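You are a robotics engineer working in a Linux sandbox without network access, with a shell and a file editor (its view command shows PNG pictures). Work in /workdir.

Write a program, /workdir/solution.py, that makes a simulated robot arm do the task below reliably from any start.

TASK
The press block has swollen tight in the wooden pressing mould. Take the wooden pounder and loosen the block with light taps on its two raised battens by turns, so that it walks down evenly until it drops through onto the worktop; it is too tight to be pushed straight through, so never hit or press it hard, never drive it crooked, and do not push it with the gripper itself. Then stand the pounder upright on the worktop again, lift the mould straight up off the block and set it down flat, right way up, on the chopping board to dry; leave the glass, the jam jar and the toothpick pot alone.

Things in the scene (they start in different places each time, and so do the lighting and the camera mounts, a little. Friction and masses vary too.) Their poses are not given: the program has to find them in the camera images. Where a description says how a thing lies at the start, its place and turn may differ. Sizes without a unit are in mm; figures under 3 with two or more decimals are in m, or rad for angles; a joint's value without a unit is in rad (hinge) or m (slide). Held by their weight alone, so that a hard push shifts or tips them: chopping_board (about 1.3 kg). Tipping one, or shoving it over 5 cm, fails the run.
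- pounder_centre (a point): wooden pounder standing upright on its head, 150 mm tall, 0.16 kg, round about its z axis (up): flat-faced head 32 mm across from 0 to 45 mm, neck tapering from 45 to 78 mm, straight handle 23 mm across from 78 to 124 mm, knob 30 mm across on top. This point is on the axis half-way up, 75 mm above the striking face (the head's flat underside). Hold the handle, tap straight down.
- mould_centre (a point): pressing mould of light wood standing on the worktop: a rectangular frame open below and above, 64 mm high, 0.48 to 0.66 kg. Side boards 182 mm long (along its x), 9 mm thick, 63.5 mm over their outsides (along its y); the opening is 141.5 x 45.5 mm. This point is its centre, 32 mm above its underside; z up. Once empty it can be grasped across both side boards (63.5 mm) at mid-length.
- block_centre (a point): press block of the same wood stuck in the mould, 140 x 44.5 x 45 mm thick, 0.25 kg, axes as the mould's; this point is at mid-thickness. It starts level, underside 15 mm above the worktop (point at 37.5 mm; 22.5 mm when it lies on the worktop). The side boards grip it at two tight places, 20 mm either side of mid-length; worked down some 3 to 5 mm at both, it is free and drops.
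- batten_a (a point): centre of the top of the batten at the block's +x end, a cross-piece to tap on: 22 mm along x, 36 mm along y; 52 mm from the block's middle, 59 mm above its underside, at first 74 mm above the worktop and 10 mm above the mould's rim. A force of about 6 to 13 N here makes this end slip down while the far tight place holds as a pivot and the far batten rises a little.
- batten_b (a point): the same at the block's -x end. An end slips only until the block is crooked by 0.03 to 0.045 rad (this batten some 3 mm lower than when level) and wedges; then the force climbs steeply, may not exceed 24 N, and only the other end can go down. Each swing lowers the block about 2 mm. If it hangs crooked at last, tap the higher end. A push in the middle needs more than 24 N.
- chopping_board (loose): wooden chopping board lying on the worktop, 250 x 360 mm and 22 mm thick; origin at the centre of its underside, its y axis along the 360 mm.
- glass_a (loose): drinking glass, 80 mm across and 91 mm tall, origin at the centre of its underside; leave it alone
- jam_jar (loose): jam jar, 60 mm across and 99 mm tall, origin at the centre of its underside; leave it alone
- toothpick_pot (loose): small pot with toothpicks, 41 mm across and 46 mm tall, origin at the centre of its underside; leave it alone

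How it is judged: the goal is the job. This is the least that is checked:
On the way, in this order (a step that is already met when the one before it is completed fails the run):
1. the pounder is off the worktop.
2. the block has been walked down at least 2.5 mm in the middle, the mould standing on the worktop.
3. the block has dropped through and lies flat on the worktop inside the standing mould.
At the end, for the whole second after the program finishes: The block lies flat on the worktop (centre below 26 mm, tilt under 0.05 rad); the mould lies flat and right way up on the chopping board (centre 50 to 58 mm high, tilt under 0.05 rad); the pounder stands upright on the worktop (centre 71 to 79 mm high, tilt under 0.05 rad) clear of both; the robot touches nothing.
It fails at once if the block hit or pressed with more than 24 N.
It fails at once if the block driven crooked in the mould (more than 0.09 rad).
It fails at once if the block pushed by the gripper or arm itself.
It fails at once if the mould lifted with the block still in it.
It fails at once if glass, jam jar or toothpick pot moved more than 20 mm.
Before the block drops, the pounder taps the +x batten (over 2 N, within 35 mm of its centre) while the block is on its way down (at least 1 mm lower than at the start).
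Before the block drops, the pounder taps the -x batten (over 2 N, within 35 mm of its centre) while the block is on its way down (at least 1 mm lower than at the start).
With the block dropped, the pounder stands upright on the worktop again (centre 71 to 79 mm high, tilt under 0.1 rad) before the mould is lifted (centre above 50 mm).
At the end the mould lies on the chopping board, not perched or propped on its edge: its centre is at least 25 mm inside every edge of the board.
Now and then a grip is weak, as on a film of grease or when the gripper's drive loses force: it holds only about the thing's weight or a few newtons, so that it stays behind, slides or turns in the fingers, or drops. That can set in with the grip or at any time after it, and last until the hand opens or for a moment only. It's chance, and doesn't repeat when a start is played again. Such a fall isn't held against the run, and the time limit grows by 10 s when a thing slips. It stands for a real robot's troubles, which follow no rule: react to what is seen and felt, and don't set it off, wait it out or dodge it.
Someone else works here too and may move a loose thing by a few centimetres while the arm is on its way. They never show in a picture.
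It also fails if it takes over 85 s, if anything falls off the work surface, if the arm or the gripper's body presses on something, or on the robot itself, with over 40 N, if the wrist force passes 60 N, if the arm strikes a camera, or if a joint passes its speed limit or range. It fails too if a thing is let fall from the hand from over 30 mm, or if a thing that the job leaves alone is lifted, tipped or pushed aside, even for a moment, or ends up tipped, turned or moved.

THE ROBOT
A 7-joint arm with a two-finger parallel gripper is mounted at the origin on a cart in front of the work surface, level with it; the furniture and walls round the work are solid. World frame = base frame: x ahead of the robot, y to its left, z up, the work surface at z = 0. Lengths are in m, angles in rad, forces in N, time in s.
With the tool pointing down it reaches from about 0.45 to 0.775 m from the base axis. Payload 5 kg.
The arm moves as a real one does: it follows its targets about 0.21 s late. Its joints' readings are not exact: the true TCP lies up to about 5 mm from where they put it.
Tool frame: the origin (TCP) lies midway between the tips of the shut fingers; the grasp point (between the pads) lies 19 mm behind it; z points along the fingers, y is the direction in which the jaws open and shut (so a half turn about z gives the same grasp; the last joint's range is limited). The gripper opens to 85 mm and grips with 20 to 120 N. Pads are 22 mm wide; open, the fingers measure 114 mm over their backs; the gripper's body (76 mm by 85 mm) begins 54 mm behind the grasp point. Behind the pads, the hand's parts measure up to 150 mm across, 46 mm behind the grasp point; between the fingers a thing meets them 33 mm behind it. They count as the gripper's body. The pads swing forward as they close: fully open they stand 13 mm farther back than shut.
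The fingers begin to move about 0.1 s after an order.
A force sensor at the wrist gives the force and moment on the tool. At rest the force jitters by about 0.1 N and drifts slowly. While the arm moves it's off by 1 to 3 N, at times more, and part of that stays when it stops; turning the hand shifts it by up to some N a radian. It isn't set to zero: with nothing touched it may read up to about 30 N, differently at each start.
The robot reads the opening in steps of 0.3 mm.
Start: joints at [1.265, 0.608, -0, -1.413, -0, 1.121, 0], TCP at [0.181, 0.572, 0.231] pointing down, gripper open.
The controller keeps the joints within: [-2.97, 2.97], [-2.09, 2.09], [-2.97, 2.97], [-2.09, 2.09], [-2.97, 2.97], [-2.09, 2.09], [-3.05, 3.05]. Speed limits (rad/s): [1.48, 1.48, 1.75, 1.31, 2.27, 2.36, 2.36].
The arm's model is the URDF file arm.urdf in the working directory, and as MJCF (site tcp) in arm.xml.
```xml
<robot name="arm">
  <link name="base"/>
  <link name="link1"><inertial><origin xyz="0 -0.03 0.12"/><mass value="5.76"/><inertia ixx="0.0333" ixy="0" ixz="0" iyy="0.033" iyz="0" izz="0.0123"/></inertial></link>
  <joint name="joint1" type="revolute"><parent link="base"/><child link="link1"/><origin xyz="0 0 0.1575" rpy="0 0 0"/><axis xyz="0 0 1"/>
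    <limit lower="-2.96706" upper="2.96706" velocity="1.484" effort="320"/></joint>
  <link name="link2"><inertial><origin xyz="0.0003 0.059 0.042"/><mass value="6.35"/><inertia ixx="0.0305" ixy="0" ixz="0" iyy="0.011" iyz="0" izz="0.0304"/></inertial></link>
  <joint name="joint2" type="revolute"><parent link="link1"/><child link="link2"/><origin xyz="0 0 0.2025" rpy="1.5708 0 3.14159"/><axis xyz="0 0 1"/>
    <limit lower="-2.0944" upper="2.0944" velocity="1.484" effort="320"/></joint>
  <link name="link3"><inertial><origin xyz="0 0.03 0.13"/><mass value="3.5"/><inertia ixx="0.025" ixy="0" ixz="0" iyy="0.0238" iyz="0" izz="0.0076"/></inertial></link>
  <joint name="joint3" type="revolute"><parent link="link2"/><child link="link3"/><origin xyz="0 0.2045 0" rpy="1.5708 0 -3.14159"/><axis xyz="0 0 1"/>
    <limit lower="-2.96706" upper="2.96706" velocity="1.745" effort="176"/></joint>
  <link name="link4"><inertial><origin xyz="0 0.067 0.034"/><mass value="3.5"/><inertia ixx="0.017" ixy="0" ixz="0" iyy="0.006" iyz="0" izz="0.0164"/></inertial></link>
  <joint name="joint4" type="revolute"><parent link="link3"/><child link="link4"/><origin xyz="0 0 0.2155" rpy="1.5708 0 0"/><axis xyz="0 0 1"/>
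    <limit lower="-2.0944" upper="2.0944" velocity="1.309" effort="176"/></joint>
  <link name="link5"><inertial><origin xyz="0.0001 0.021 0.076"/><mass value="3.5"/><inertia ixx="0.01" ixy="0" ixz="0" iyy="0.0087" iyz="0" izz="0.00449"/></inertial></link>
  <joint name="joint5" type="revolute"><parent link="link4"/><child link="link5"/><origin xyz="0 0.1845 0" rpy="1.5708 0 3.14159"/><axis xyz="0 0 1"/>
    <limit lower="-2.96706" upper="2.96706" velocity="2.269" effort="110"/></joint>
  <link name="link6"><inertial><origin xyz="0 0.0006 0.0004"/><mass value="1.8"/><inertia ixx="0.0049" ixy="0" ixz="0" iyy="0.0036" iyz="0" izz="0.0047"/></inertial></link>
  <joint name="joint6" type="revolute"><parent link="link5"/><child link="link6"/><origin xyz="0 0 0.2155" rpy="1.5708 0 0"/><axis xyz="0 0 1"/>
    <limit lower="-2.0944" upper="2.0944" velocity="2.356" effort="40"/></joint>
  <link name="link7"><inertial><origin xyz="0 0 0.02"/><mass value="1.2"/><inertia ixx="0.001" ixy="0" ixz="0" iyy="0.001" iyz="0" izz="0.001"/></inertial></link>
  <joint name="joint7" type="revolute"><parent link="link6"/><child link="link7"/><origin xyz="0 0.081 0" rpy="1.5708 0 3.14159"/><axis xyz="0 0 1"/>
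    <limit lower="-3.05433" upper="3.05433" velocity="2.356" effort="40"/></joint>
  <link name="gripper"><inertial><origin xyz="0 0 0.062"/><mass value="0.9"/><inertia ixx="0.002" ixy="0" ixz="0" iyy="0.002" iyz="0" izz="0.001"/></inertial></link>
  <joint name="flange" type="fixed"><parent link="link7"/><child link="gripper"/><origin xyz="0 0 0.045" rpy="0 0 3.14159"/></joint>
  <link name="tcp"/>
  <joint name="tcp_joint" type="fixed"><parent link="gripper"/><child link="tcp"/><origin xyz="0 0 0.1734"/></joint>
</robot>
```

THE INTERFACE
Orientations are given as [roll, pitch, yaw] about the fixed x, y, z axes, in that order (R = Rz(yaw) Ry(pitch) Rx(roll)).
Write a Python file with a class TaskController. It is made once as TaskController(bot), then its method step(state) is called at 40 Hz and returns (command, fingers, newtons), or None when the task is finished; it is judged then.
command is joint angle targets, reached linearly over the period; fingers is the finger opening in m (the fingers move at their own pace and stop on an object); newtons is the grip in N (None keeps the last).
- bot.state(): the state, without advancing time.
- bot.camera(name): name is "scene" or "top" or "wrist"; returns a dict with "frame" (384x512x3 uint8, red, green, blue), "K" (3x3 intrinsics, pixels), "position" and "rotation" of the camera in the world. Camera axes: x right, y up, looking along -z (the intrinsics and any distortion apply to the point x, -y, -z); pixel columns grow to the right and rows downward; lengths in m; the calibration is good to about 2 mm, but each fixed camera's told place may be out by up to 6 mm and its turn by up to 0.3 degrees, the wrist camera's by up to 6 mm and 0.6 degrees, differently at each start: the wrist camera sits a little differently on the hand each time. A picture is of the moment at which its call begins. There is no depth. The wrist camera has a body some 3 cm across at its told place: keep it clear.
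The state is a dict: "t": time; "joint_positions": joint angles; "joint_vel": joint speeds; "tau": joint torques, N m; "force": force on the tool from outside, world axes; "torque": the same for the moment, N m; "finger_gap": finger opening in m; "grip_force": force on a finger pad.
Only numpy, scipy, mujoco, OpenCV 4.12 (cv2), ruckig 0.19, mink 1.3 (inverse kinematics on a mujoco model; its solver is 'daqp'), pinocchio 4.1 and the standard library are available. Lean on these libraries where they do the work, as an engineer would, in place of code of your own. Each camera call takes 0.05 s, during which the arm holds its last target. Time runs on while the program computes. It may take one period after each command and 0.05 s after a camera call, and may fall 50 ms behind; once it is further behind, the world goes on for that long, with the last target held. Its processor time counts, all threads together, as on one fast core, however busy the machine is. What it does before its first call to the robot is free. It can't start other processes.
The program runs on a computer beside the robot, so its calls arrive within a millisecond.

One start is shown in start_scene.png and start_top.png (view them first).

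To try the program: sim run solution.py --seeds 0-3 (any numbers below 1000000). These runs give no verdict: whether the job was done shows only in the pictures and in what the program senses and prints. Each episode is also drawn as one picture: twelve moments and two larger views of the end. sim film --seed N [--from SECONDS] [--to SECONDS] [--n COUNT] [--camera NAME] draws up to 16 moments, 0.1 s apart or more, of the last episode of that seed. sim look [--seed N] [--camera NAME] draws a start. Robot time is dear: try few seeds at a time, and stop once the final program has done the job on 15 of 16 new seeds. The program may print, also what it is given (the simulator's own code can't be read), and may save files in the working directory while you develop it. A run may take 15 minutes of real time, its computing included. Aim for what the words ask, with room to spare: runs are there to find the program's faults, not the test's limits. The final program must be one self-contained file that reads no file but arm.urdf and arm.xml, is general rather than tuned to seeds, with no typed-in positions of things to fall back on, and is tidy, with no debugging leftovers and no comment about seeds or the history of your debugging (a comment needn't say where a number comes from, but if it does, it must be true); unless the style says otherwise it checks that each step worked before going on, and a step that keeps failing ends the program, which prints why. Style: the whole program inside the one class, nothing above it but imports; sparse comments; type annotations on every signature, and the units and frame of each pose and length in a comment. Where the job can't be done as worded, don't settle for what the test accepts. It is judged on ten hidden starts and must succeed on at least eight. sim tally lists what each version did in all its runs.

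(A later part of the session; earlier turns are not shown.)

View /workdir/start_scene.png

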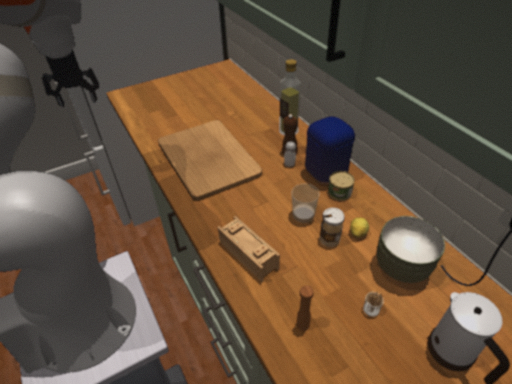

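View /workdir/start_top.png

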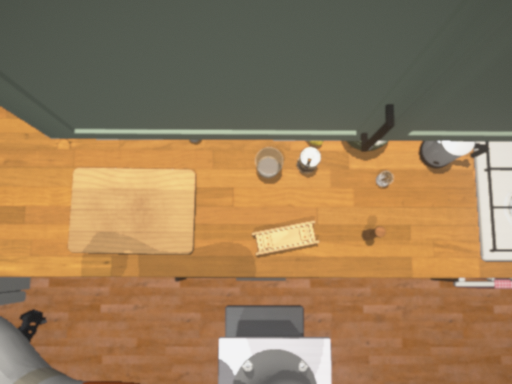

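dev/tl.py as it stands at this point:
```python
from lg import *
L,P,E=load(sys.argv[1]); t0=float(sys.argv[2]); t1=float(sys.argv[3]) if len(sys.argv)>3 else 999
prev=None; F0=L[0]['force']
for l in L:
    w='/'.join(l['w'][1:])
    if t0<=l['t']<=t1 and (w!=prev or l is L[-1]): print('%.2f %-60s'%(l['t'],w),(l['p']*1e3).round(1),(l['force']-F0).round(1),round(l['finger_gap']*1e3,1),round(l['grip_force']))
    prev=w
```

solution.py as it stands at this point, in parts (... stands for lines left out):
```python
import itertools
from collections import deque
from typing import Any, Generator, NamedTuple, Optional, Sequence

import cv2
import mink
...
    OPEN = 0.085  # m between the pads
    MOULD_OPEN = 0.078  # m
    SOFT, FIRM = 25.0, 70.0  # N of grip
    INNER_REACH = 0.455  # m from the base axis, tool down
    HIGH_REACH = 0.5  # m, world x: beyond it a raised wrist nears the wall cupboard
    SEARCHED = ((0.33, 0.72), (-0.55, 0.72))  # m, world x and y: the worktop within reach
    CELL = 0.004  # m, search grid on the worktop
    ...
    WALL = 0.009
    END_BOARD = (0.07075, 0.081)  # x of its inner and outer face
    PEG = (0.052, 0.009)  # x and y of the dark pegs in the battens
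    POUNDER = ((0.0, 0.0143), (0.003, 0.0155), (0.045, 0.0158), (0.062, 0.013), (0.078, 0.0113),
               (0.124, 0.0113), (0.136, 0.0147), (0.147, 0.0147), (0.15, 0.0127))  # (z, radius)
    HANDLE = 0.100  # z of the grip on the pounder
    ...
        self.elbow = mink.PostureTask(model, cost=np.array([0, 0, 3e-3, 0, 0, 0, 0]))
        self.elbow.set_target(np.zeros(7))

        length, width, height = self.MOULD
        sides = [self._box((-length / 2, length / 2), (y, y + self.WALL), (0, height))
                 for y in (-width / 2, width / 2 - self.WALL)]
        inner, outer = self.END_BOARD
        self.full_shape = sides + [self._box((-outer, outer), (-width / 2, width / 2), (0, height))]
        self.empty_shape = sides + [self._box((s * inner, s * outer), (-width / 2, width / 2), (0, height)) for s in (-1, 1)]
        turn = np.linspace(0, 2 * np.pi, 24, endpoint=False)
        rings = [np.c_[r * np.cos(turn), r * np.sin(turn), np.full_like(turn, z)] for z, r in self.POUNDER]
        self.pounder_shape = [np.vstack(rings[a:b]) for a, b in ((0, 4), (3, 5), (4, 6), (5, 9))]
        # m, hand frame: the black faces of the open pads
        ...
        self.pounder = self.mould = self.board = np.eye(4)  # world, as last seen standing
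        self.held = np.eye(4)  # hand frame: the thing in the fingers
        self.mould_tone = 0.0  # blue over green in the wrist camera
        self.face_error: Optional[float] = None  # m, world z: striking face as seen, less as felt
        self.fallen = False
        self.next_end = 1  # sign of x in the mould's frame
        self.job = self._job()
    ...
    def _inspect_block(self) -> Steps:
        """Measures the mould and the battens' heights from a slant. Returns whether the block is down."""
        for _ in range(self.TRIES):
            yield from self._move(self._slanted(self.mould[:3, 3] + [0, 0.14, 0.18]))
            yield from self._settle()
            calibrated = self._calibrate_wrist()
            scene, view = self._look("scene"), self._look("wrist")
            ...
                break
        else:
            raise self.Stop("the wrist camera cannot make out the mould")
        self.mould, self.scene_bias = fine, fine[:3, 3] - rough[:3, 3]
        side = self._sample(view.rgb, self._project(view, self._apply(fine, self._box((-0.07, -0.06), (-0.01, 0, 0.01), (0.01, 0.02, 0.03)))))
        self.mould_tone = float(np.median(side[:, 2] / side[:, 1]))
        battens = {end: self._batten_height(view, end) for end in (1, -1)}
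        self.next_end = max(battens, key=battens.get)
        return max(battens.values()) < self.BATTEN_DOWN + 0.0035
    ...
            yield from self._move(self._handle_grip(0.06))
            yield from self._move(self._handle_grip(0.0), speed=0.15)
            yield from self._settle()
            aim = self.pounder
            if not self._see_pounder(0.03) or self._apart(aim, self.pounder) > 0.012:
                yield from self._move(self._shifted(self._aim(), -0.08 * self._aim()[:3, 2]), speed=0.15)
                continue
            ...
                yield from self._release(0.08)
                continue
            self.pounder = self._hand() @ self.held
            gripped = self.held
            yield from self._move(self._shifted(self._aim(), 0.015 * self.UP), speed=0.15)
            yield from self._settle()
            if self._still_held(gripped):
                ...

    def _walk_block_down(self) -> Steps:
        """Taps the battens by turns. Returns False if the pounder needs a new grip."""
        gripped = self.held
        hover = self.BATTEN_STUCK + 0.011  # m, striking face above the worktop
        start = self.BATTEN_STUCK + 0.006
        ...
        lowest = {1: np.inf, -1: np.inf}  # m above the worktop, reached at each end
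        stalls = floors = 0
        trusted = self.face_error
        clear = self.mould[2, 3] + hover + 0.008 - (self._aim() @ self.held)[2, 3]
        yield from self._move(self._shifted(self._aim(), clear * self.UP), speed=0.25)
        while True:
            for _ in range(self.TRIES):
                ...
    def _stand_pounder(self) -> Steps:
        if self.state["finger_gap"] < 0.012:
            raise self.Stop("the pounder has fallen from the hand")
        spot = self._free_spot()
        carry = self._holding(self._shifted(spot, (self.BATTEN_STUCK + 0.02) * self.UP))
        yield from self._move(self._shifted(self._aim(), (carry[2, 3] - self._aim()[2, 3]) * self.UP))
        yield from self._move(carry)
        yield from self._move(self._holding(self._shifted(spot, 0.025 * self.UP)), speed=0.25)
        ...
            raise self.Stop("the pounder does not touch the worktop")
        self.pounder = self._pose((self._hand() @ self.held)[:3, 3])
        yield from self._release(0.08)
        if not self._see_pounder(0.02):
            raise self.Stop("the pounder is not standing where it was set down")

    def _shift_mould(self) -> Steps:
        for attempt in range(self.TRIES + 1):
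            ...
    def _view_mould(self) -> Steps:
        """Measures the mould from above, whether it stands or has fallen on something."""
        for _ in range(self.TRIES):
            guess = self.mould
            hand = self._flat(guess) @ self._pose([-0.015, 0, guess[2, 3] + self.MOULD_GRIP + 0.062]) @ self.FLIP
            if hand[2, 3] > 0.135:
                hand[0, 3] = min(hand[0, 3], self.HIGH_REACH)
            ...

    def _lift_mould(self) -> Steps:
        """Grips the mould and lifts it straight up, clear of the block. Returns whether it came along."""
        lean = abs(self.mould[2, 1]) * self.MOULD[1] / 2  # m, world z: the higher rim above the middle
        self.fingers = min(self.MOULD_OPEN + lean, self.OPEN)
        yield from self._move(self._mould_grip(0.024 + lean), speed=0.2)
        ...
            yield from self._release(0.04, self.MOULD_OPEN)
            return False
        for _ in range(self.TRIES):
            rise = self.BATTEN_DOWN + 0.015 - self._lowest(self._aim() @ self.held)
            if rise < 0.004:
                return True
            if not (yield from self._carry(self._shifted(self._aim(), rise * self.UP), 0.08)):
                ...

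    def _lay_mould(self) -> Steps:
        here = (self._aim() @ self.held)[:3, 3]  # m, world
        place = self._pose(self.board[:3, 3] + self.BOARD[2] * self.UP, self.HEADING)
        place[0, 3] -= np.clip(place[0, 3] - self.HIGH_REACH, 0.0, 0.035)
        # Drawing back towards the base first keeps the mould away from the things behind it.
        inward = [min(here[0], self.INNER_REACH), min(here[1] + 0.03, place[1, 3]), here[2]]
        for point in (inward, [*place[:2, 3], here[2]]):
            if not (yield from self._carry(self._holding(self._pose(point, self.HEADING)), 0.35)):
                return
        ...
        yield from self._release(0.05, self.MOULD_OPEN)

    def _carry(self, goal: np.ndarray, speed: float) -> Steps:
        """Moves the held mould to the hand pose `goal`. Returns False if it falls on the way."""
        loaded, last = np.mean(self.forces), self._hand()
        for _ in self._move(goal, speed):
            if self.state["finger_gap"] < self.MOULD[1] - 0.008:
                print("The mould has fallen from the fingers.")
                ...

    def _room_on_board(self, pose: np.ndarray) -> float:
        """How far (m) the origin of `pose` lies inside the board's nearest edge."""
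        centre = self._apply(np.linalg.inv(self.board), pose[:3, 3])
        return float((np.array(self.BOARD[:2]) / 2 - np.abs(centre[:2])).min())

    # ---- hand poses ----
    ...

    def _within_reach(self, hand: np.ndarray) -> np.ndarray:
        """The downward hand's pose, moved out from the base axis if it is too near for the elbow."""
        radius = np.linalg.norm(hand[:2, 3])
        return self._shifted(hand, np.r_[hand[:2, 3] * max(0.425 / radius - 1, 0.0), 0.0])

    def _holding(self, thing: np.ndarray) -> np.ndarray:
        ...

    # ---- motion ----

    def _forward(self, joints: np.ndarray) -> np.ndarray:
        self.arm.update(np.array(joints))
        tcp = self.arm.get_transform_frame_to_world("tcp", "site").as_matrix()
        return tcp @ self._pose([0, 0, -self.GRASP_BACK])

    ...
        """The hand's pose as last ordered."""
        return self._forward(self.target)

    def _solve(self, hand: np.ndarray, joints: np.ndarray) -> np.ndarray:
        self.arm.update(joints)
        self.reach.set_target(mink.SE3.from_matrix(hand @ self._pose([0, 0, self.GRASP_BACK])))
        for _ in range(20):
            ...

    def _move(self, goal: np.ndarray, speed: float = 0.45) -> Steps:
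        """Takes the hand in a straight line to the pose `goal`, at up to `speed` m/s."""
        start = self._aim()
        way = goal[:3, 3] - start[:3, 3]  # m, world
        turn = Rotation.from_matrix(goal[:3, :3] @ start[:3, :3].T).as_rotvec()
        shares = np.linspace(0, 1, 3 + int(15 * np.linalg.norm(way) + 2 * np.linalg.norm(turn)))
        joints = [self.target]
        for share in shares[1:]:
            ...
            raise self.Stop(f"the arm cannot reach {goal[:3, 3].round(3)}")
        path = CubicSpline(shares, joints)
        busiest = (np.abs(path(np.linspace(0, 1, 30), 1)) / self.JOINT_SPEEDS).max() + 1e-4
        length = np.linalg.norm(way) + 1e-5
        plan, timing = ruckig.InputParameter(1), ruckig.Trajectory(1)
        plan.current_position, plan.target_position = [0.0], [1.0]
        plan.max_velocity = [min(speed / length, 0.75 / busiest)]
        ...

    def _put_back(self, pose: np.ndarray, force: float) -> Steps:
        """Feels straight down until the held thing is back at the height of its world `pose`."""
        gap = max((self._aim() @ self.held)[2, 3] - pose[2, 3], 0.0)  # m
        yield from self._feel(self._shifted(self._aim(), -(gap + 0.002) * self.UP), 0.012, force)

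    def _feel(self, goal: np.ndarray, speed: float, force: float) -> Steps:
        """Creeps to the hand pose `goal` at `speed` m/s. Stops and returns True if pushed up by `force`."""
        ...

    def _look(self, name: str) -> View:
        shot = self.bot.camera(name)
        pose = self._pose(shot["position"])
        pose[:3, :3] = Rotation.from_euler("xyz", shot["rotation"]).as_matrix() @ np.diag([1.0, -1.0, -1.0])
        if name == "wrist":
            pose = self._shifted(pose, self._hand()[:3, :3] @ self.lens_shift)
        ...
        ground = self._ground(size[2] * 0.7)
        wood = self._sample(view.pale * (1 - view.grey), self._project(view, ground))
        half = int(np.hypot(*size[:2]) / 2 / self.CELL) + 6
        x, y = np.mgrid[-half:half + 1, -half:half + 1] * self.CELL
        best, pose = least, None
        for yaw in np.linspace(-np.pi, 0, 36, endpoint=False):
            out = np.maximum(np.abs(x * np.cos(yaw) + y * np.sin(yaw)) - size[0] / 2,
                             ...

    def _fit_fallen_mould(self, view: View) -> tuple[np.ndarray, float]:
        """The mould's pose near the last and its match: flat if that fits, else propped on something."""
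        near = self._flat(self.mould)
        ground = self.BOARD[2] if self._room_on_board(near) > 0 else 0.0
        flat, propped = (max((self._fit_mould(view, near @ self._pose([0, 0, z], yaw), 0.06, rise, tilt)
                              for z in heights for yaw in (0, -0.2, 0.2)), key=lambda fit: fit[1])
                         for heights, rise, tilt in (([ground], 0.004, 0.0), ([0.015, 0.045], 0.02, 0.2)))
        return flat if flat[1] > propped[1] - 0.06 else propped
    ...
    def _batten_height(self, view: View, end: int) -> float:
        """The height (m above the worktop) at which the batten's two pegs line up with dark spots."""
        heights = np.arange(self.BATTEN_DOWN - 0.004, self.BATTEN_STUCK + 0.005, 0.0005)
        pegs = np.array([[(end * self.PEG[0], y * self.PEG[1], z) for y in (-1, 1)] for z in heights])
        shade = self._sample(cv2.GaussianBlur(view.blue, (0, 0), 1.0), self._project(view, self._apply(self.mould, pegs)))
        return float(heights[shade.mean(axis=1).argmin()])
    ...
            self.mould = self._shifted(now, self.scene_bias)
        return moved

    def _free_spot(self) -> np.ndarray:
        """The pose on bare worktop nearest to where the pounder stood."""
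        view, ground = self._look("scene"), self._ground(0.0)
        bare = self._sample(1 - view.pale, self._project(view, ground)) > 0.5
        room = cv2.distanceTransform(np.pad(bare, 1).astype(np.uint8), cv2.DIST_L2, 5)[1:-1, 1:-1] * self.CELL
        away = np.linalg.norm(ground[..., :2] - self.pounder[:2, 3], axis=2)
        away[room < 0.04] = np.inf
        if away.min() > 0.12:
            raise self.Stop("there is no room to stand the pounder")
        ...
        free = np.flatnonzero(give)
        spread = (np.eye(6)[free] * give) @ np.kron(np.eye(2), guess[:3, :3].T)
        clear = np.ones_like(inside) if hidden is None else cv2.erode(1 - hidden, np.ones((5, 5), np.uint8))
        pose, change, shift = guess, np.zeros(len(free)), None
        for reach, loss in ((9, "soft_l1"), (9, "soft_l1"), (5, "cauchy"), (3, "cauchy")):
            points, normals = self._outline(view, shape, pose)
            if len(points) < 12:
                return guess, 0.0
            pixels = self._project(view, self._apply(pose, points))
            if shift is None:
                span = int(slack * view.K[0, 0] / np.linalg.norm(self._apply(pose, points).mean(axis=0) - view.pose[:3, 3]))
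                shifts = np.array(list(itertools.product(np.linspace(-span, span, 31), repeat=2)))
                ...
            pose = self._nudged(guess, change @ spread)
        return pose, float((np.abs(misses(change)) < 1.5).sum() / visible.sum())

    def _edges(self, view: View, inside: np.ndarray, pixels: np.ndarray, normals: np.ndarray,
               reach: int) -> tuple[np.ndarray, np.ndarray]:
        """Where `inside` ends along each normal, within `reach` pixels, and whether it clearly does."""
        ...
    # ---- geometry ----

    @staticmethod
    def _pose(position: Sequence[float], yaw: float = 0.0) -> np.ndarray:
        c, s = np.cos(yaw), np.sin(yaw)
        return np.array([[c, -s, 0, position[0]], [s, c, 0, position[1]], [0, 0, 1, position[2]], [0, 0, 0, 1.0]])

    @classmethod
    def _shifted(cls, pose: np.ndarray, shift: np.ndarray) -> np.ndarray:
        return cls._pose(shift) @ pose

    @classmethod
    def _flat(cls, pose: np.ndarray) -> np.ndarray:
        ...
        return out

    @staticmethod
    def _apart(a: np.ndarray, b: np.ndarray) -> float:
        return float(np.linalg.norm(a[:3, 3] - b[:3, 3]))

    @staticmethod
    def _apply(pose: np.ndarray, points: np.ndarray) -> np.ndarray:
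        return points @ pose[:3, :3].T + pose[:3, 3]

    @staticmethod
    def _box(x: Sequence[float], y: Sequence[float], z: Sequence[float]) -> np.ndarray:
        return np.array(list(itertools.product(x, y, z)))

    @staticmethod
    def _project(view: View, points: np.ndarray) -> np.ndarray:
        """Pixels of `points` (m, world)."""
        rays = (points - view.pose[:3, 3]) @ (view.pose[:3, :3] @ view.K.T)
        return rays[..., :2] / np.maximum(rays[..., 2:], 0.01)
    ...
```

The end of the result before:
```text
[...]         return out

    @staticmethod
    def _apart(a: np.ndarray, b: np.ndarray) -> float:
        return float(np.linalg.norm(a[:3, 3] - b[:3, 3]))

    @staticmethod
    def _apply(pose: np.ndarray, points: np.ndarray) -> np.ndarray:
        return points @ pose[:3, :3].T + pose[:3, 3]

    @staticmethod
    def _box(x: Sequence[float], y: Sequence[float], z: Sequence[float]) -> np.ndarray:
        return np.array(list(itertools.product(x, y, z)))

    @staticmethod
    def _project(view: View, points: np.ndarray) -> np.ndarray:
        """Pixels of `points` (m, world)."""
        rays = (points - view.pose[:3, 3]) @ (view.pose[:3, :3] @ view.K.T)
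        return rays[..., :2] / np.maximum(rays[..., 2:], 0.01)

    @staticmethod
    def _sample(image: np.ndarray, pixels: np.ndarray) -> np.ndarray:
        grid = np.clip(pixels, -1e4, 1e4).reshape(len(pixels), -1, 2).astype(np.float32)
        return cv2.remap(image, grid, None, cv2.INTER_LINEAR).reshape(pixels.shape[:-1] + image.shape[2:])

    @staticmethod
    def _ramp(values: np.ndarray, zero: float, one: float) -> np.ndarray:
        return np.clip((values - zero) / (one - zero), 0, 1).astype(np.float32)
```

```bash
cd /workdir && python3 - <<'E'
s=open('solution.py').read()
def between(a,b,new):
    global s
    i=s.index(a); j=s.index(b,i); s=s[:i]+new+s[j:]
def rep(a,b):
    global s
    assert a in s,a
    s=s.replace(a,b)
rep("from collections import deque\n","from collections import deque\nfrom operator import itemgetter\n")
rep("key=lambda fit: fit[1]","key=itemgetter(1)")
rep('''        self.empty_shape = sides + [self._box((s * inner, s * outer), (-width / 2, width / 2), (0, height)) for s in (-1, 1)]
''','''        self.empty_shape = sides + [self._box((s * inner, s * outer), (-width / 2, width / 2), (0, height))
                                    for s in (-1, 1)]
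''')
rep("        length, width, height = self.MOULD\n","        # Shapes are lists of convex parts, given by their corners: m, the thing's own frame.\n        length, width, height = self.MOULD\n")
between("        side = self._sample(","        battens =",'''        end_board = self._box((-0.07, -0.06), (-0.01, 0, 0.01), (0.01, 0.02, 0.03))  # m, mould frame
        wood = self._sample(view.rgb, self._project(view, self._apply(fine, end_board)))
        self.mould_tone = float(np.median(wood[:, 2] / wood[:, 1]))
''')
rep("            yield from self._move(self._slanted(self.mould[:3, 3] + [0, 0.14, 0.18]))\n","            yield from self._move(self._slanted(self.mould[:3, 3] + [0, 0.14, 0.18]))  # m, world\n")
rep("self.scene_bias = fine, fine[:3, 3] - rough[:3, 3]","self.scene_bias = fine, fine[:3, 3] - rough[:3, 3]  # m, world")
rep("for end in (1, -1)}","for end in (1, -1)}  # m above the worktop")
rep("            aim = self.pounder\n","            aim = self.pounder  # world\n")
s=s.replace("gripped = self.held\n","gripped = self.held  # hand frame\n")
rep('''        hover = self.BATTEN_STUCK + 0.015  # m, striking face above the worktop
        start = self.BATTEN_STUCK + 0.006
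        floor = self.BATTEN_DOWN + 0.0008
        lowest = {1: np.inf, -1: np.inf}  # m above the worktop, reached at each end
''','''        # Heights of the striking face, m above the worktop.
        hover, start, floor = self.BATTEN_STUCK + 0.015, self.BATTEN_STUCK + 0.006, self.BATTEN_DOWN + 0.0008
        lowest = {1: np.inf, -1: np.inf}
''')
rep("(self._aim() @ self.held)[2, 3]\n        yield from self._move(self._shifted(self._aim(), clear","(self._aim() @ self.held)[2, 3]  # m, world z\n        yield from self._move(self._shifted(self._aim(), clear")
rep("        spot = self._free_spot()\n","        spot = self._free_spot()  # world\n")
rep("(self.BATTEN_STUCK + 0.02) * self.UP))\n","(self.BATTEN_STUCK + 0.02) * self.UP))  # world\n")
rep('''        if not self._see_pounder(0.02):
            raise self.Stop("the pounder is not standing where it was set down")
''','''        if not self._see_pounder(0.02):
            self.pounder = self._find_pounder([self._look("wrist"), self._look("scene")])
''')
rep("            guess = self.mould\n","            guess = self.mould  # world\n")
rep("self._lowest(self._aim() @ self.held)\n","self._lowest(self._aim() @ self.held)  # m, world z\n")
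rep("self.BOARD[2] * self.UP, self.HEADING)\n","self.BOARD[2] * self.UP, self.HEADING)  # world\n")
rep("place[1, 3]), here[2]]\n","place[1, 3]), here[2]]  # m, world\n")
rep('''to the hand pose `goal`. Returns False if it falls on the way."""
        loaded, last = np.mean(self.forces), self._hand()
''','''to the hand's world pose `goal` at `speed` m/s. Returns False if it falls."""
        loaded, last = np.mean(self.forces), self._hand()  # N; world pose at which its weight was last felt
''')
rep("radius = np.linalg.norm(hand[:2, 3])","radius = np.linalg.norm(hand[:2, 3])  # m from the base axis")
rep("max(0.425 / radius - 1, 0.0)","max(self.NEAREST / radius - 1, 0.0)")
rep("    INNER_REACH = 0.455  # m from the base axis, tool down\n","    NEAREST, INNER_REACH = 0.425, 0.455  # m from the base axis, tool down: at the elbow's limit; with room\n")
rep("        start = self._aim()\n","        start = self._aim()  # world\n")
rep("start[:3, :3].T).as_rotvec()\n","start[:3, :3].T).as_rotvec()  # rad, world\n")
rep("length = np.linalg.norm(way) + 1e-5\n","length = np.linalg.norm(way) + 1e-5  # m\n")
rep("joints: np.ndarray) -> np.ndarray:\n        self.arm.update(np.array(joints))",'joints: np.ndarray) -> np.ndarray:\n        """The hand\'s world pose at `joints` (rad)."""\n        self.arm.update(np.array(joints))')
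rep("joints: np.ndarray) -> np.ndarray:\n        self.arm.update(joints)",'joints: np.ndarray) -> np.ndarray:\n        """Joint angles (rad) near `joints` for the world pose `hand`."""\n        self.arm.update(joints)')
rep("""  # m
        yield from self._feel(self._shifted(self._aim(), -(gap""","""  # m, world z
        yield from self._feel(self._shifted(self._aim(), -(gap""")
rep('        pose = self._pose(shot["position"])\n','        pose = self._pose(shot["position"])  # world\n')
rep("self._apply(np.linalg.inv(self.board), pose[:3, 3])\n","self._apply(np.linalg.inv(self.board), pose[:3, 3])  # m, board frame\n")
rep("        x, y = np.mgrid[-half:half + 1, -half:half + 1] * self.CELL\n","        x, y = np.mgrid[-half:half + 1, -half:half + 1] * self.CELL  # m, world axes\n")
rep("        near = self._flat(self.mould)\n","        near = self._flat(self.mould)  # world\n")
rep("self._room_on_board(near) > 0 else 0.0\n","self._room_on_board(near) > 0 else 0.0  # m, world z\n")
between("        pegs = np.array","    def _free_spot",'''        pegs = np.array([[(end * self.PEG[0], y * self.PEG[1], z) for y in (-1, 1)] for z in heights])  # m, mould frame
        pixels = self._project(view, self._apply(self.mould, pegs))
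        shade = self._sample(cv2.GaussianBlur(view.blue, (0, 0), 1.0), pixels)
        return float(heights[shade.mean(axis=1).argmin()])

    def _mould_has_moved(self) -> bool:
        before = self._shifted(self.mould, -self.scene_bias)  # world, as the scene camera has it
        now, match = self._fit_mould(self._look("scene"), before, 0.06, rise=0.0)
        ends = np.array([[-self.TAP_X, 0, 0], [self.TAP_X, 0, 0]])  # m, mould frame
        shift = np.linalg.norm(self._apply(now, ends) - self._apply(before, ends), axis=1).max()  # m, world
        moved = match > self.FAIR_MATCH and shift > 0.005
        if moved:
            self.mould = self._shifted(now, self.scene_bias)
        return moved

''')
rep("[1:-1, 1:-1] * self.CELL\n","[1:-1, 1:-1] * self.CELL  # m\n")
rep("self.pounder[:2, 3], axis=2)\n","self.pounder[:2, 3], axis=2)  # m, world\n")
between("            if shift is None:","    def _edges",'''            if first:
                distance = np.linalg.norm(self._apply(pose, points).mean(axis=0) - view.pose[:3, 3])  # m
                pixels += self._best_shift(inside * clear, pixels, normals, int(slack * view.K[0, 0] / distance))
                first = False
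            edges, strong = self._edges(view, inside, pixels, normals, reach)
            visible = self._sample(clear, np.where(strong[:, None], edges, pixels)) > 0.5
            used = strong & visible
            if used.sum() < 20:
                return guess, 0.0

            def misses(x: np.ndarray) -> np.ndarray:
                seen = self._project(view, self._apply(self._nudged(guess, x @ spread), points[used]))
                return ((seen - edges[used]) * normals[used]).sum(axis=1)

            def costs(x: np.ndarray) -> np.ndarray:
                return np.r_[misses(x) / 2, x]

            change = least_squares(costs, change, loss=loss, f_scale=reach / 6, max_nfev=15, xtol=1e-3).x
            pose = self._nudged(guess, change @ spread)
        return pose, float((np.abs(misses(change)) < 1.5).sum() / visible.sum())

    def _best_shift(self, inside: np.ndarray, pixels: np.ndarray, normals: np.ndarray, span: int) -> np.ndarray:
        """The shift, of up to `span` pixels, that best wraps an outline round the colour `inside`."""
        shifts = np.array(list(itertools.product(np.linspace(-span, span, 31), repeat=2)))
        pick = slice(None, None, len(pixels) // 80 + 1)
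        tried, step = pixels[pick] + shifts[:, None], max(2.5, span / 12) * normals[pick]
        contrast = np.clip(self._sample(inside, tried - step) - self._sample(inside, tried + step), -1, 1)
        return shifts[(contrast.mean(axis=1) - 0.03 * np.linalg.norm(shifts, axis=1) / max(span, 1)).argmax()]

''')
rep("pose, change, shift = guess, np.zeros(len(free)), None","pose, change, first = guess, np.zeros(len(free)), True")
rep("yaw: float = 0.0) -> np.ndarray:\n",'yaw: float = 0.0) -> np.ndarray:\n        """The level pose at `position` (m) and `yaw` (rad), in the caller\'s frame."""\n')
rep("shift: np.ndarray) -> np.ndarray:\n        return cls._pose",'shift: np.ndarray) -> np.ndarray:\n        """`pose` moved by `shift` (m, world)."""\n        return cls._pose')
rep("b: np.ndarray) -> float:\n",'b: np.ndarray) -> float:\n        """The distance (m) between two poses in the same frame."""\n')
rep("points: np.ndarray) -> np.ndarray:\n        return points @",'points: np.ndarray) -> np.ndarray:\n        """`points` (m, the frame of `pose`) in the frame in which `pose` is given."""\n        return points @')
rep("    POUNDER = ((0.0","    # The pounder's outline as it shows in pictures, a little inside its true size.\n    POUNDER = ((0.0")
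open('solution.py','w').write(s)
E
awk 'length>120{print FILENAME": "FNR": "length}' solution.py; grep -n lambda solution.py; python3 -c "import ast;ast.parse(open('solution.py').read())"; wc -l solution.py; sed -n 295,560p solution.py; python3 dev/tl.py 16428 5 22 | cut -c1-130
```

View /workdir/pics/film_23_6.png

```text
814 solution.py
            hand = self._flat(guess) @ self._pose([-0.015, 0, guess[2, 3] + self.MOULD_GRIP + 0.062]) @ self.FLIP
            if hand[2, 3] > 0.135:
                hand[0, 3] = min(hand[0, 3], self.HIGH_REACH)
            yield from self._move(self._within_reach(hand))
            yield from self._settle()
            view = self._look("wrist")
            mould, match = self._fit_mould(view, guess, 0.04)
            if match < self.MATCH or self.fallen:
                mould, match = self._fit_fallen_mould(view)
            if match > self.FAIR_MATCH:
                self.mould = mould
                if match > self.MATCH and self._apart(guess, mould) < 0.02:
                    self.fallen = False
                    return
            elif self._room_on_board(guess) < 0:
                self.mould = self._find_slab(self._look("scene"), self.MOULD, "mould")
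        raise self.Stop("cannot make out the mould, right way up, from above")

    def _lift_mould(self) -> Steps:
        """Grips the mould and lifts it straight up, clear of the block. Returns whether it came along."""
        lean = abs(self.mould[2, 1]) * self.MOULD[1] / 2  # m, world z: the higher rim above the middle
        self.fingers = min(self.MOULD_OPEN + lean, self.OPEN)
        yield from self._move(self._mould_grip(0.024 + lean), speed=0.2)
        yield from self._settle()
        close, match = self._fit_mould(self._look("wrist"), self.mould, 0.02)
        if match < self.FAIR_MATCH or self._apart(self.mould, close) > 0.005:
            return False
        self.mould = close
        if (yield from self._feel(self._mould_grip(0.014 - lean), 0.012, 5.0)):
            print("A finger has met the mould's rim.")
            return False
        yield from self._move(self._mould_grip(0.0), speed=0.08)
        yield from self._settle()
        self.held = self.FLIP @ self._pose([0, 0, -self.MOULD_GRIP])
        yield from self._close()
        self._see_held_mould()
        gripped = self.held  # hand frame
        yield from self._move(self._shifted(self._aim(), 0.008 * self.UP), speed=0.05)
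        self.grip = self.FIRM
        yield from self._settle(0.002)
        if not self._see_held_mould() or self._apart(gripped, self.held) > 0.003:
            print("The mould has slipped in the fingers.")
            yield from self._put_back(self.mould, 7.0)
            yield from self._release(0.04, self.MOULD_OPEN)
            return False
        for _ in range(self.TRIES):
            rise = self.BATTEN_DOWN + 0.015 - self._lowest(self._aim() @ self.held)  # m, world z
            if rise < 0.004:
                return True
            if not (yield from self._carry(self._shifted(self._aim(), rise * self.UP), 0.08)):
                return False
            yield from self._settle(0.004)
            self._see_held_mould()
        raise self.Stop("the mould keeps sinking in the fingers")

    def _lay_mould(self) -> Steps:
        here = (self._aim() @ self.held)[:3, 3]  # m, world
        place = self._pose(self.board[:3, 3] + self.BOARD[2] * self.UP, self.HEADING)  # world
        place[0, 3] -= np.clip(place[0, 3] - self.HIGH_REACH, 0.0, 0.035)
        # Drawing back towards the base first keeps the mould away from the things behind it.
        inward = [min(here[0], self.INNER_REACH), min(here[1] + 0.03, place[1, 3]), here[2]]  # m, world
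        for point in (inward, [*place[:2, 3], here[2]]):
            if not (yield from self._carry(self._holding(self._pose(point, self.HEADING)), 0.35)):
                return
        yield from self._settle(0.004)
        margin = 0.007 if self._see_held_mould() else 0.03  # m above the board
        if not (yield from self._carry(self._holding(self._shifted(place, margin * self.UP)), 0.1)):
            return
        yield from self._lower(self._holding(place), margin, 7.0)
        self.mould = self._hand() @ self.held
        yield from self._release(0.05, self.MOULD_OPEN)

    def _carry(self, goal: np.ndarray, speed: float) -> Steps:
        """Moves the held mould to the hand's world pose `goal` at `speed` m/s. Returns False if it falls."""
        loaded, last = np.mean(self.forces), self._hand()  # N; world pose at which its weight was last felt
        for _ in self._move(goal, speed):
            if self.state["finger_gap"] < self.MOULD[1] - 0.008:
                print("The mould has fallen from the fingers.")
                self.mould, self.fallen = self._shifted(self._flat(last @ self.held), 0.03 * self.UP), True
                yield from self._move(self._shifted(self._aim(), max(0.14 - self._aim()[2, 3], 0.0) * self.UP))
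                yield from self._release(0.0, self.MOULD_OPEN)
                return False
            if np.mean(self.forces) < loaded + 3.0:
                last = self._hand()
            yield
        return True

    def _mould_is_on_board(self) -> bool:
        return (self._room_on_board(self.mould) > 0.07 and abs(self.mould[2, 3] - self.BOARD[2]) < 0.01
                and self.mould[2, 2] > np.cos(0.1))

    def _lowest(self, mould: np.ndarray) -> float:
        """World z (m) of the lowest corner of the mould at the pose `mould`."""
        return float(self._apply(mould, np.vstack(self.full_shape))[:, 2].min())

    def _room_on_board(self, pose: np.ndarray) -> float:
        """How far (m) the origin of `pose` lies inside the board's nearest edge."""
        centre = self._apply(np.linalg.inv(self.board), pose[:3, 3])  # m, board frame
        return float((np.array(self.BOARD[:2]) / 2 - np.abs(centre[:2])).min())

    # ---- hand poses ----

    def _slanted(self, point: np.ndarray) -> np.ndarray:
        """The slanted hand's pose with its grasp point at `point` (m, world)."""
        hand = self._pose(point)
        hand[:3, :3] = Rotation.from_euler("xyz", [np.pi, -self.SLANT, self.HEADING]).as_matrix()
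        return hand

    def _handle_grip(self, back: float) -> np.ndarray:
        """The hand's pose `back` m short of the standing pounder's handle."""
        hand = self._slanted(self.pounder[:3, 3] + self.HANDLE * self.UP)
        return self._shifted(hand, -back * hand[:3, 2])

    def _mould_grip(self, back: float) -> np.ndarray:
        """The hand's pose `back` m above its grip across the mould's side boards."""
        grip = self.mould @ self._pose([0, 0, self.MOULD_GRIP])
        # The hand does not copy a sideways lean, for which the elbow may lack room; the pads right it.
        _, pitch, yaw = Rotation.from_matrix(grip[:3, :3]).as_euler("xyz")
        grip[:3, :3] = Rotation.from_euler("xyz", [np.pi, pitch, yaw]).as_matrix()
        return grip @ self._pose([0, 0, -back])

    def _over_batten(self, height: float) -> np.ndarray:
        """The hand's pose with the striking face over the next batten, `height` m above the worktop."""
        face = np.array([self.next_end * self.TAP_X, 0, height + (self.face_error or 0.0)])  # m, mould frame
        return self._holding(self._pose(self._apply(self.mould, face)))

    def _within_reach(self, hand: np.ndarray) -> np.ndarray:
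        """The downward hand's pose, moved out from the base axis if it is too near for the elbow."""
        radius = np.linalg.norm(hand[:2, 3])  # m from the base axis
        return self._shifted(hand, np.r_[hand[:2, 3] * max(self.NEAREST / radius - 1, 0.0), 0.0])

    def _holding(self, thing: np.ndarray) -> np.ndarray:
        """The hand's pose that brings the held thing to the world pose `thing`."""
        return thing @ np.linalg.inv(self.held)

    # ---- motion ----

    def _forward(self, joints: np.ndarray) -> np.ndarray:
        """The hand's world pose at `joints` (rad)."""
        self.arm.update(np.array(joints))
        tcp = self.arm.get_transform_frame_to_world("tcp", "site").as_matrix()
        return tcp @ self._pose([0, 0, -self.GRASP_BACK])

    def _hand(self) -> np.ndarray:
        """The hand's pose by the joints' readings."""
        return self._forward(self.state["joint_positions"])

    def _aim(self) -> np.ndarray:
        """The hand's pose as last ordered."""
        return self._forward(self.target)

    def _solve(self, hand: np.ndarray, joints: np.ndarray) -> np.ndarray:
        """Joint angles (rad) near `joints` for the world pose `hand`."""
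        self.arm.update(joints)
        self.reach.set_target(mink.SE3.from_matrix(hand @ self._pose([0, 0, self.GRASP_BACK])))
        for _ in range(20):
            change = mink.solve_ik(self.arm, [self.reach, self.elbow], 1.0, "daqp", 1e-6, limits=self.limits)
            self.arm.integrate_inplace(change, 0.3 / max(np.abs(change).max(), 0.3))
            if np.abs(change).max() < 1e-4:
                break
        return self.arm.q

    def _move(self, goal: np.ndarray, speed: float = 0.45) -> Steps:
        """Takes the hand in a straight line to the pose `goal`, at up to `speed` m/s."""
        start = self._aim()  # world
        way = goal[:3, 3] - start[:3, 3]  # m, world
        turn = Rotation.from_matrix(goal[:3, :3] @ start[:3, :3].T).as_rotvec()  # rad, world
        shares = np.linspace(0, 1, 3 + int(15 * np.linalg.norm(way) + 2 * np.linalg.norm(turn)))
        joints = [self.target]
        for share in shares[1:]:
            joints.append(self._solve(self._nudged(start, share * np.r_[way, turn]), joints[-1]))
        if self._apart(self._forward(joints[-1]), goal) > 0.004:
            raise self.Stop(f"the arm cannot reach {goal[:3, 3].round(3)}")
        path = CubicSpline(shares, joints)
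        busiest = (np.abs(path(np.linspace(0, 1, 30), 1)) / self.JOINT_SPEEDS).max() + 1e-4
        length = np.linalg.norm(way) + 1e-5  # m
        plan, timing = ruckig.InputParameter(1), ruckig.Trajectory(1)
        plan.current_position, plan.target_position = [0.0], [1.0]
        plan.max_velocity = [min(speed / length, 0.75 / busiest)]
        plan.max_acceleration = [min(1.2 / length, 2.2 / busiest)]
        plan.max_jerk = [10 * plan.max_acceleration[0]]
        ruckig.Ruckig(1).calculate(plan, timing)
        for t in np.arange(self.DT, timing.duration + self.DT, self.DT):
            self.target = path(timing.at_time(min(t, timing.duration))[0][0])
            yield

    def _wait(self, seconds: float) -> Steps:
        for _ in range(round(seconds / self.DT)):
            yield

    def _settle(self, within: float = 0.0006) -> Steps:
        """Waits until the hand is `within` m of where it was sent."""
        for _ in range(round(0.8 / self.DT)):
            if self._apart(self._hand(), self._aim()) < within:
                return
            yield

    def _close(self) -> Steps:
        """Closes softly, as the pads swing forward and would press the thing onto the worktop."""
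        self.fingers, self.grip = 0.0, self.SOFT
        for _ in range(round(1.5 / self.DT)):
            yield
            if self.state["grip_force"] > self.SOFT / 2:
                break
        yield from self._wait(0.1)

    def _release(self, back: float, opening: float = OPEN) -> Steps:
        """Opens to `opening` m and backs the hand away by `back` m along its fingers."""
        self.fingers = opening
        for _ in range(round(1.0 / self.DT)):
            yield
            if self.state["finger_gap"] > opening - 0.005:
                break
        yield from self._move(self._shifted(self._aim(), -back * self._aim()[:3, 2]), speed=0.25)
        yield from self._settle()

    def _lower(self, goal: np.ndarray, margin: float, force: float) -> Steps:
        """Feels down from `margin` m above the hand pose `goal`; returns whether `force` was met."""
        yield from self._move(self._shifted(goal, margin * self.UP), speed=0.15)
        yield from self._settle()
        return (yield from self._feel(self._shifted(goal, -0.012 * self.UP), 0.007 if margin < 0.01 else 0.012, force))

    def _put_back(self, pose: np.ndarray, force: float) -> Steps:
        """Feels straight down until the held thing is back at the height of its world `pose`."""
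        gap = max((self._aim() @ self.held)[2, 3] - pose[2, 3], 0.0)  # m, world z
        yield from self._feel(self._shifted(self._aim(), -(gap + 0.002) * self.UP), 0.012, force)

    def _feel(self, goal: np.ndarray, speed: float, force: float) -> Steps:
        """Creeps to the hand pose `goal` at `speed` m/s. Stops and returns True if pushed up by `force`."""
        zero = np.mean(list(self.forces)[-3:])
        for _ in self._move(goal, speed):
            yield
            if np.mean(list(self.forces)[-2:]) - zero > force:
                self.target = self._solve(self._hand(), self.target)
                return True
        return False

    # ---- seeing ----

    def _look(self, name: str) -> View:
        shot = self.bot.camera(name)
        pose = self._pose(shot["position"])  # world
        pose[:3, :3] = Rotation.from_euler("xyz", shot["rotation"]).as_matrix() @ np.diag([1.0, -1.0, -1.0])
        if name == "wrist":
            pose = self._shifted(pose, self._hand()[:3, :3] @ self.lens_shift)
        rgb = cv2.GaussianBlur(shot["frame"].astype(np.float32), (0, 0), 0.7) + 1
        red, green, blue = cv2.split(rgb)
        ratio = blue / red
        warmth = np.log(red * np.sqrt(blue / green) / green)
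        view = self.View(rgb, np.array(shot["K"]), pose, *[ratio] * 4)
        ground = self._project(view, self._ground(0.0)[::3, ::3])
        ratios, warmths = self._sample(ratio, ground), self._sample(warmth, ground)
        woody = (ratios > 0.1) & (ratios < 0.7)
        worktop = woody & (ratios < np.percentile(ratios[woody], 40)) if woody.any() else woody
        if not worktop.any():
            raise self.Stop(f"the {name} camera does not see the worktop")
        above = ratio - np.median(ratios[worktop])
        warm = max(np.median(warmths[worktop]) + 0.055, 0.0)
        return view._replace(blue=above, grey=self._ramp(ratio, 0.7, 0.85), pale=self._ramp(above, 0.06, 0.16),
                             brown=self._ramp(warmth, warm - 0.04, warm + 0.04) * self._ramp(ratio, 0.54, 0.47))

    def _ground(self, height: float) -> np.ndarray:
        """A grid of points (m, world) over the searched worktop, `height` m above it."""
        x, y = np.meshgrid(*(np.arange(*span, self.CELL) for span in self.SEARCHED), indexing="ij")
        return np.dstack([x, y, np.full_like(x, height)])

5.39 _take_pounder/_move                                          [ 482.  -236.1  139.9] [-0.8 -1.7  1.1] 85.0 0
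6.47 _take_pounder/_settle                                        [ 482.8 -291.1  103.2] [-0.6 -2.9  0.2] 85.0 0
6.82 _take_pounder/_move                                          [ 482.6 -301.2   97.3] [-0.4 -1.7  1.2] 85.0 0
7.04 _take_pounder/_settle                                        [ 482.6 -301.4   97.2] [-0.6 -1.6  1.1] 85.0 0
7.14 _take_pounder/_close                                         [ 482.6 -301.2   97.7] [-0.5 -1.6  1.2] 85.0 0
7.69 _take_pounder/_close/_wait                                   [ 482.6 -300.9   98.2] [-0.  -1.3  2.6] 22.0 26
7.79 _take_pounder/_wait                                          [ 482.6 -300.9   98.3] [-0.3 -1.5  2.3] 22.0 26
7.94 _take_pounder/_move                                          [ 482.6 -300.9   98.3] [-0.4 -0.8  3.8] 21.3 68
8.34 _take_pounder/_settle                                        [ 482.5 -300.8  105.5] [-0.9 -1.7  0. ] 21.3 68
8.67 _walk_block_down/_move                                       [ 482.6 -300.8  112.6] [-0.6 -1.6 -0.3] 21.3 68
10.52 _walk_block_down/_settle                                     [447.  -27.2 190.7] [-0.5  1.  -0.7] 21.3 68
10.72 _stand_pounder/_move                                         [443.8 -11.6 190.6] [-0.6 -1.7 -0.5] 21.3 68
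12.84 _stand_pounder/_settle                                       [ 482.  -302.4  145.3] [-1.5 -1.7 -2.3] 21.3 68
13.02 _stand_pounder/_lower/_move                                  [ 481.8 -302.4  132.7] [-0.4 -1.7 -1.4] 21.3 68
13.44 _stand_pounder/_lower/_settle                                [ 481.8 -302.5  119.2] [-1.  -1.7 -0.9] 21.3 68
13.77 _stand_pounder/_lower/_feel                                  [ 481.8 -302.5  110.6] [-0.5 -1.7 -0.2] 21.3 68
14.87 _stand_pounder/_release                                      [ 481.8 -302.5  104. ] [-1.1 -1.2  5.9] 21.3 68
15.39 _stand_pounder/_release/_move                                [ 481.8 -302.5  104. ] [-0.5 -1.7  1.3] 81.2 0
16.04 _stand_pounder/_release/_settle                              [ 482.4 -246.5  136.3] [-1.3 -0.3  2.7] 85.0 0
16.42 _take_pounder/_move                                          [ 481.8 -233.6  143.6] [-0.5 -1.7  1.1] 85.0 0
16.74 _take_pounder/_settle                                        [ 481.6 -233.2  141.3] [-0.2 -2.1  1.2] 85.0 0
16.99 _take_pounder/_move                                          [ 481.3 -233.1  137.4] [-0.6 -1.9  1.1] 85.0 0
18.09 _take_pounder/_settle                                        [ 481.4 -291.9  103.3] [-0.2 -2.7  0.4] 85.0 0
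18.44 _take_pounder/_move                                          [ 481.3 -302.    97.4] [-0.6 -1.8  1.4] 85.0 0
18.67 _take_pounder/_settle                                        [ 481.2 -302.2   97.4] [-0.6 -1.7  1.2] 85.0 0
18.77 _take_pounder/_close                                         [ 481.2 -302.    97.8] [-0.6 -1.7  1.2] 85.0 0
19.32 _take_pounder/_close/_wait                                   [ 481.1 -301.8   98.2] [ 0.1 -1.4  2.5] 22.0 26
19.42 _take_pounder/_wait                                          [ 481.1 -301.7   98.2] [-0.2 -1.5  2.4] 22.0 26
19.57 _take_pounder/_move                                          [ 481.2 -301.8   98.3] [-0.2 -0.8  3.9] 21.3 68
19.97 _take_pounder/_settle                                        [ 481.1 -301.7  105.5] [-0.4 -1.5 -0. ] 21.3 68
20.29 _walk_block_down/_move                                       [ 481.1 -301.7  112.6] [-0.8 -1.7 -0.1] 21.3 68
```

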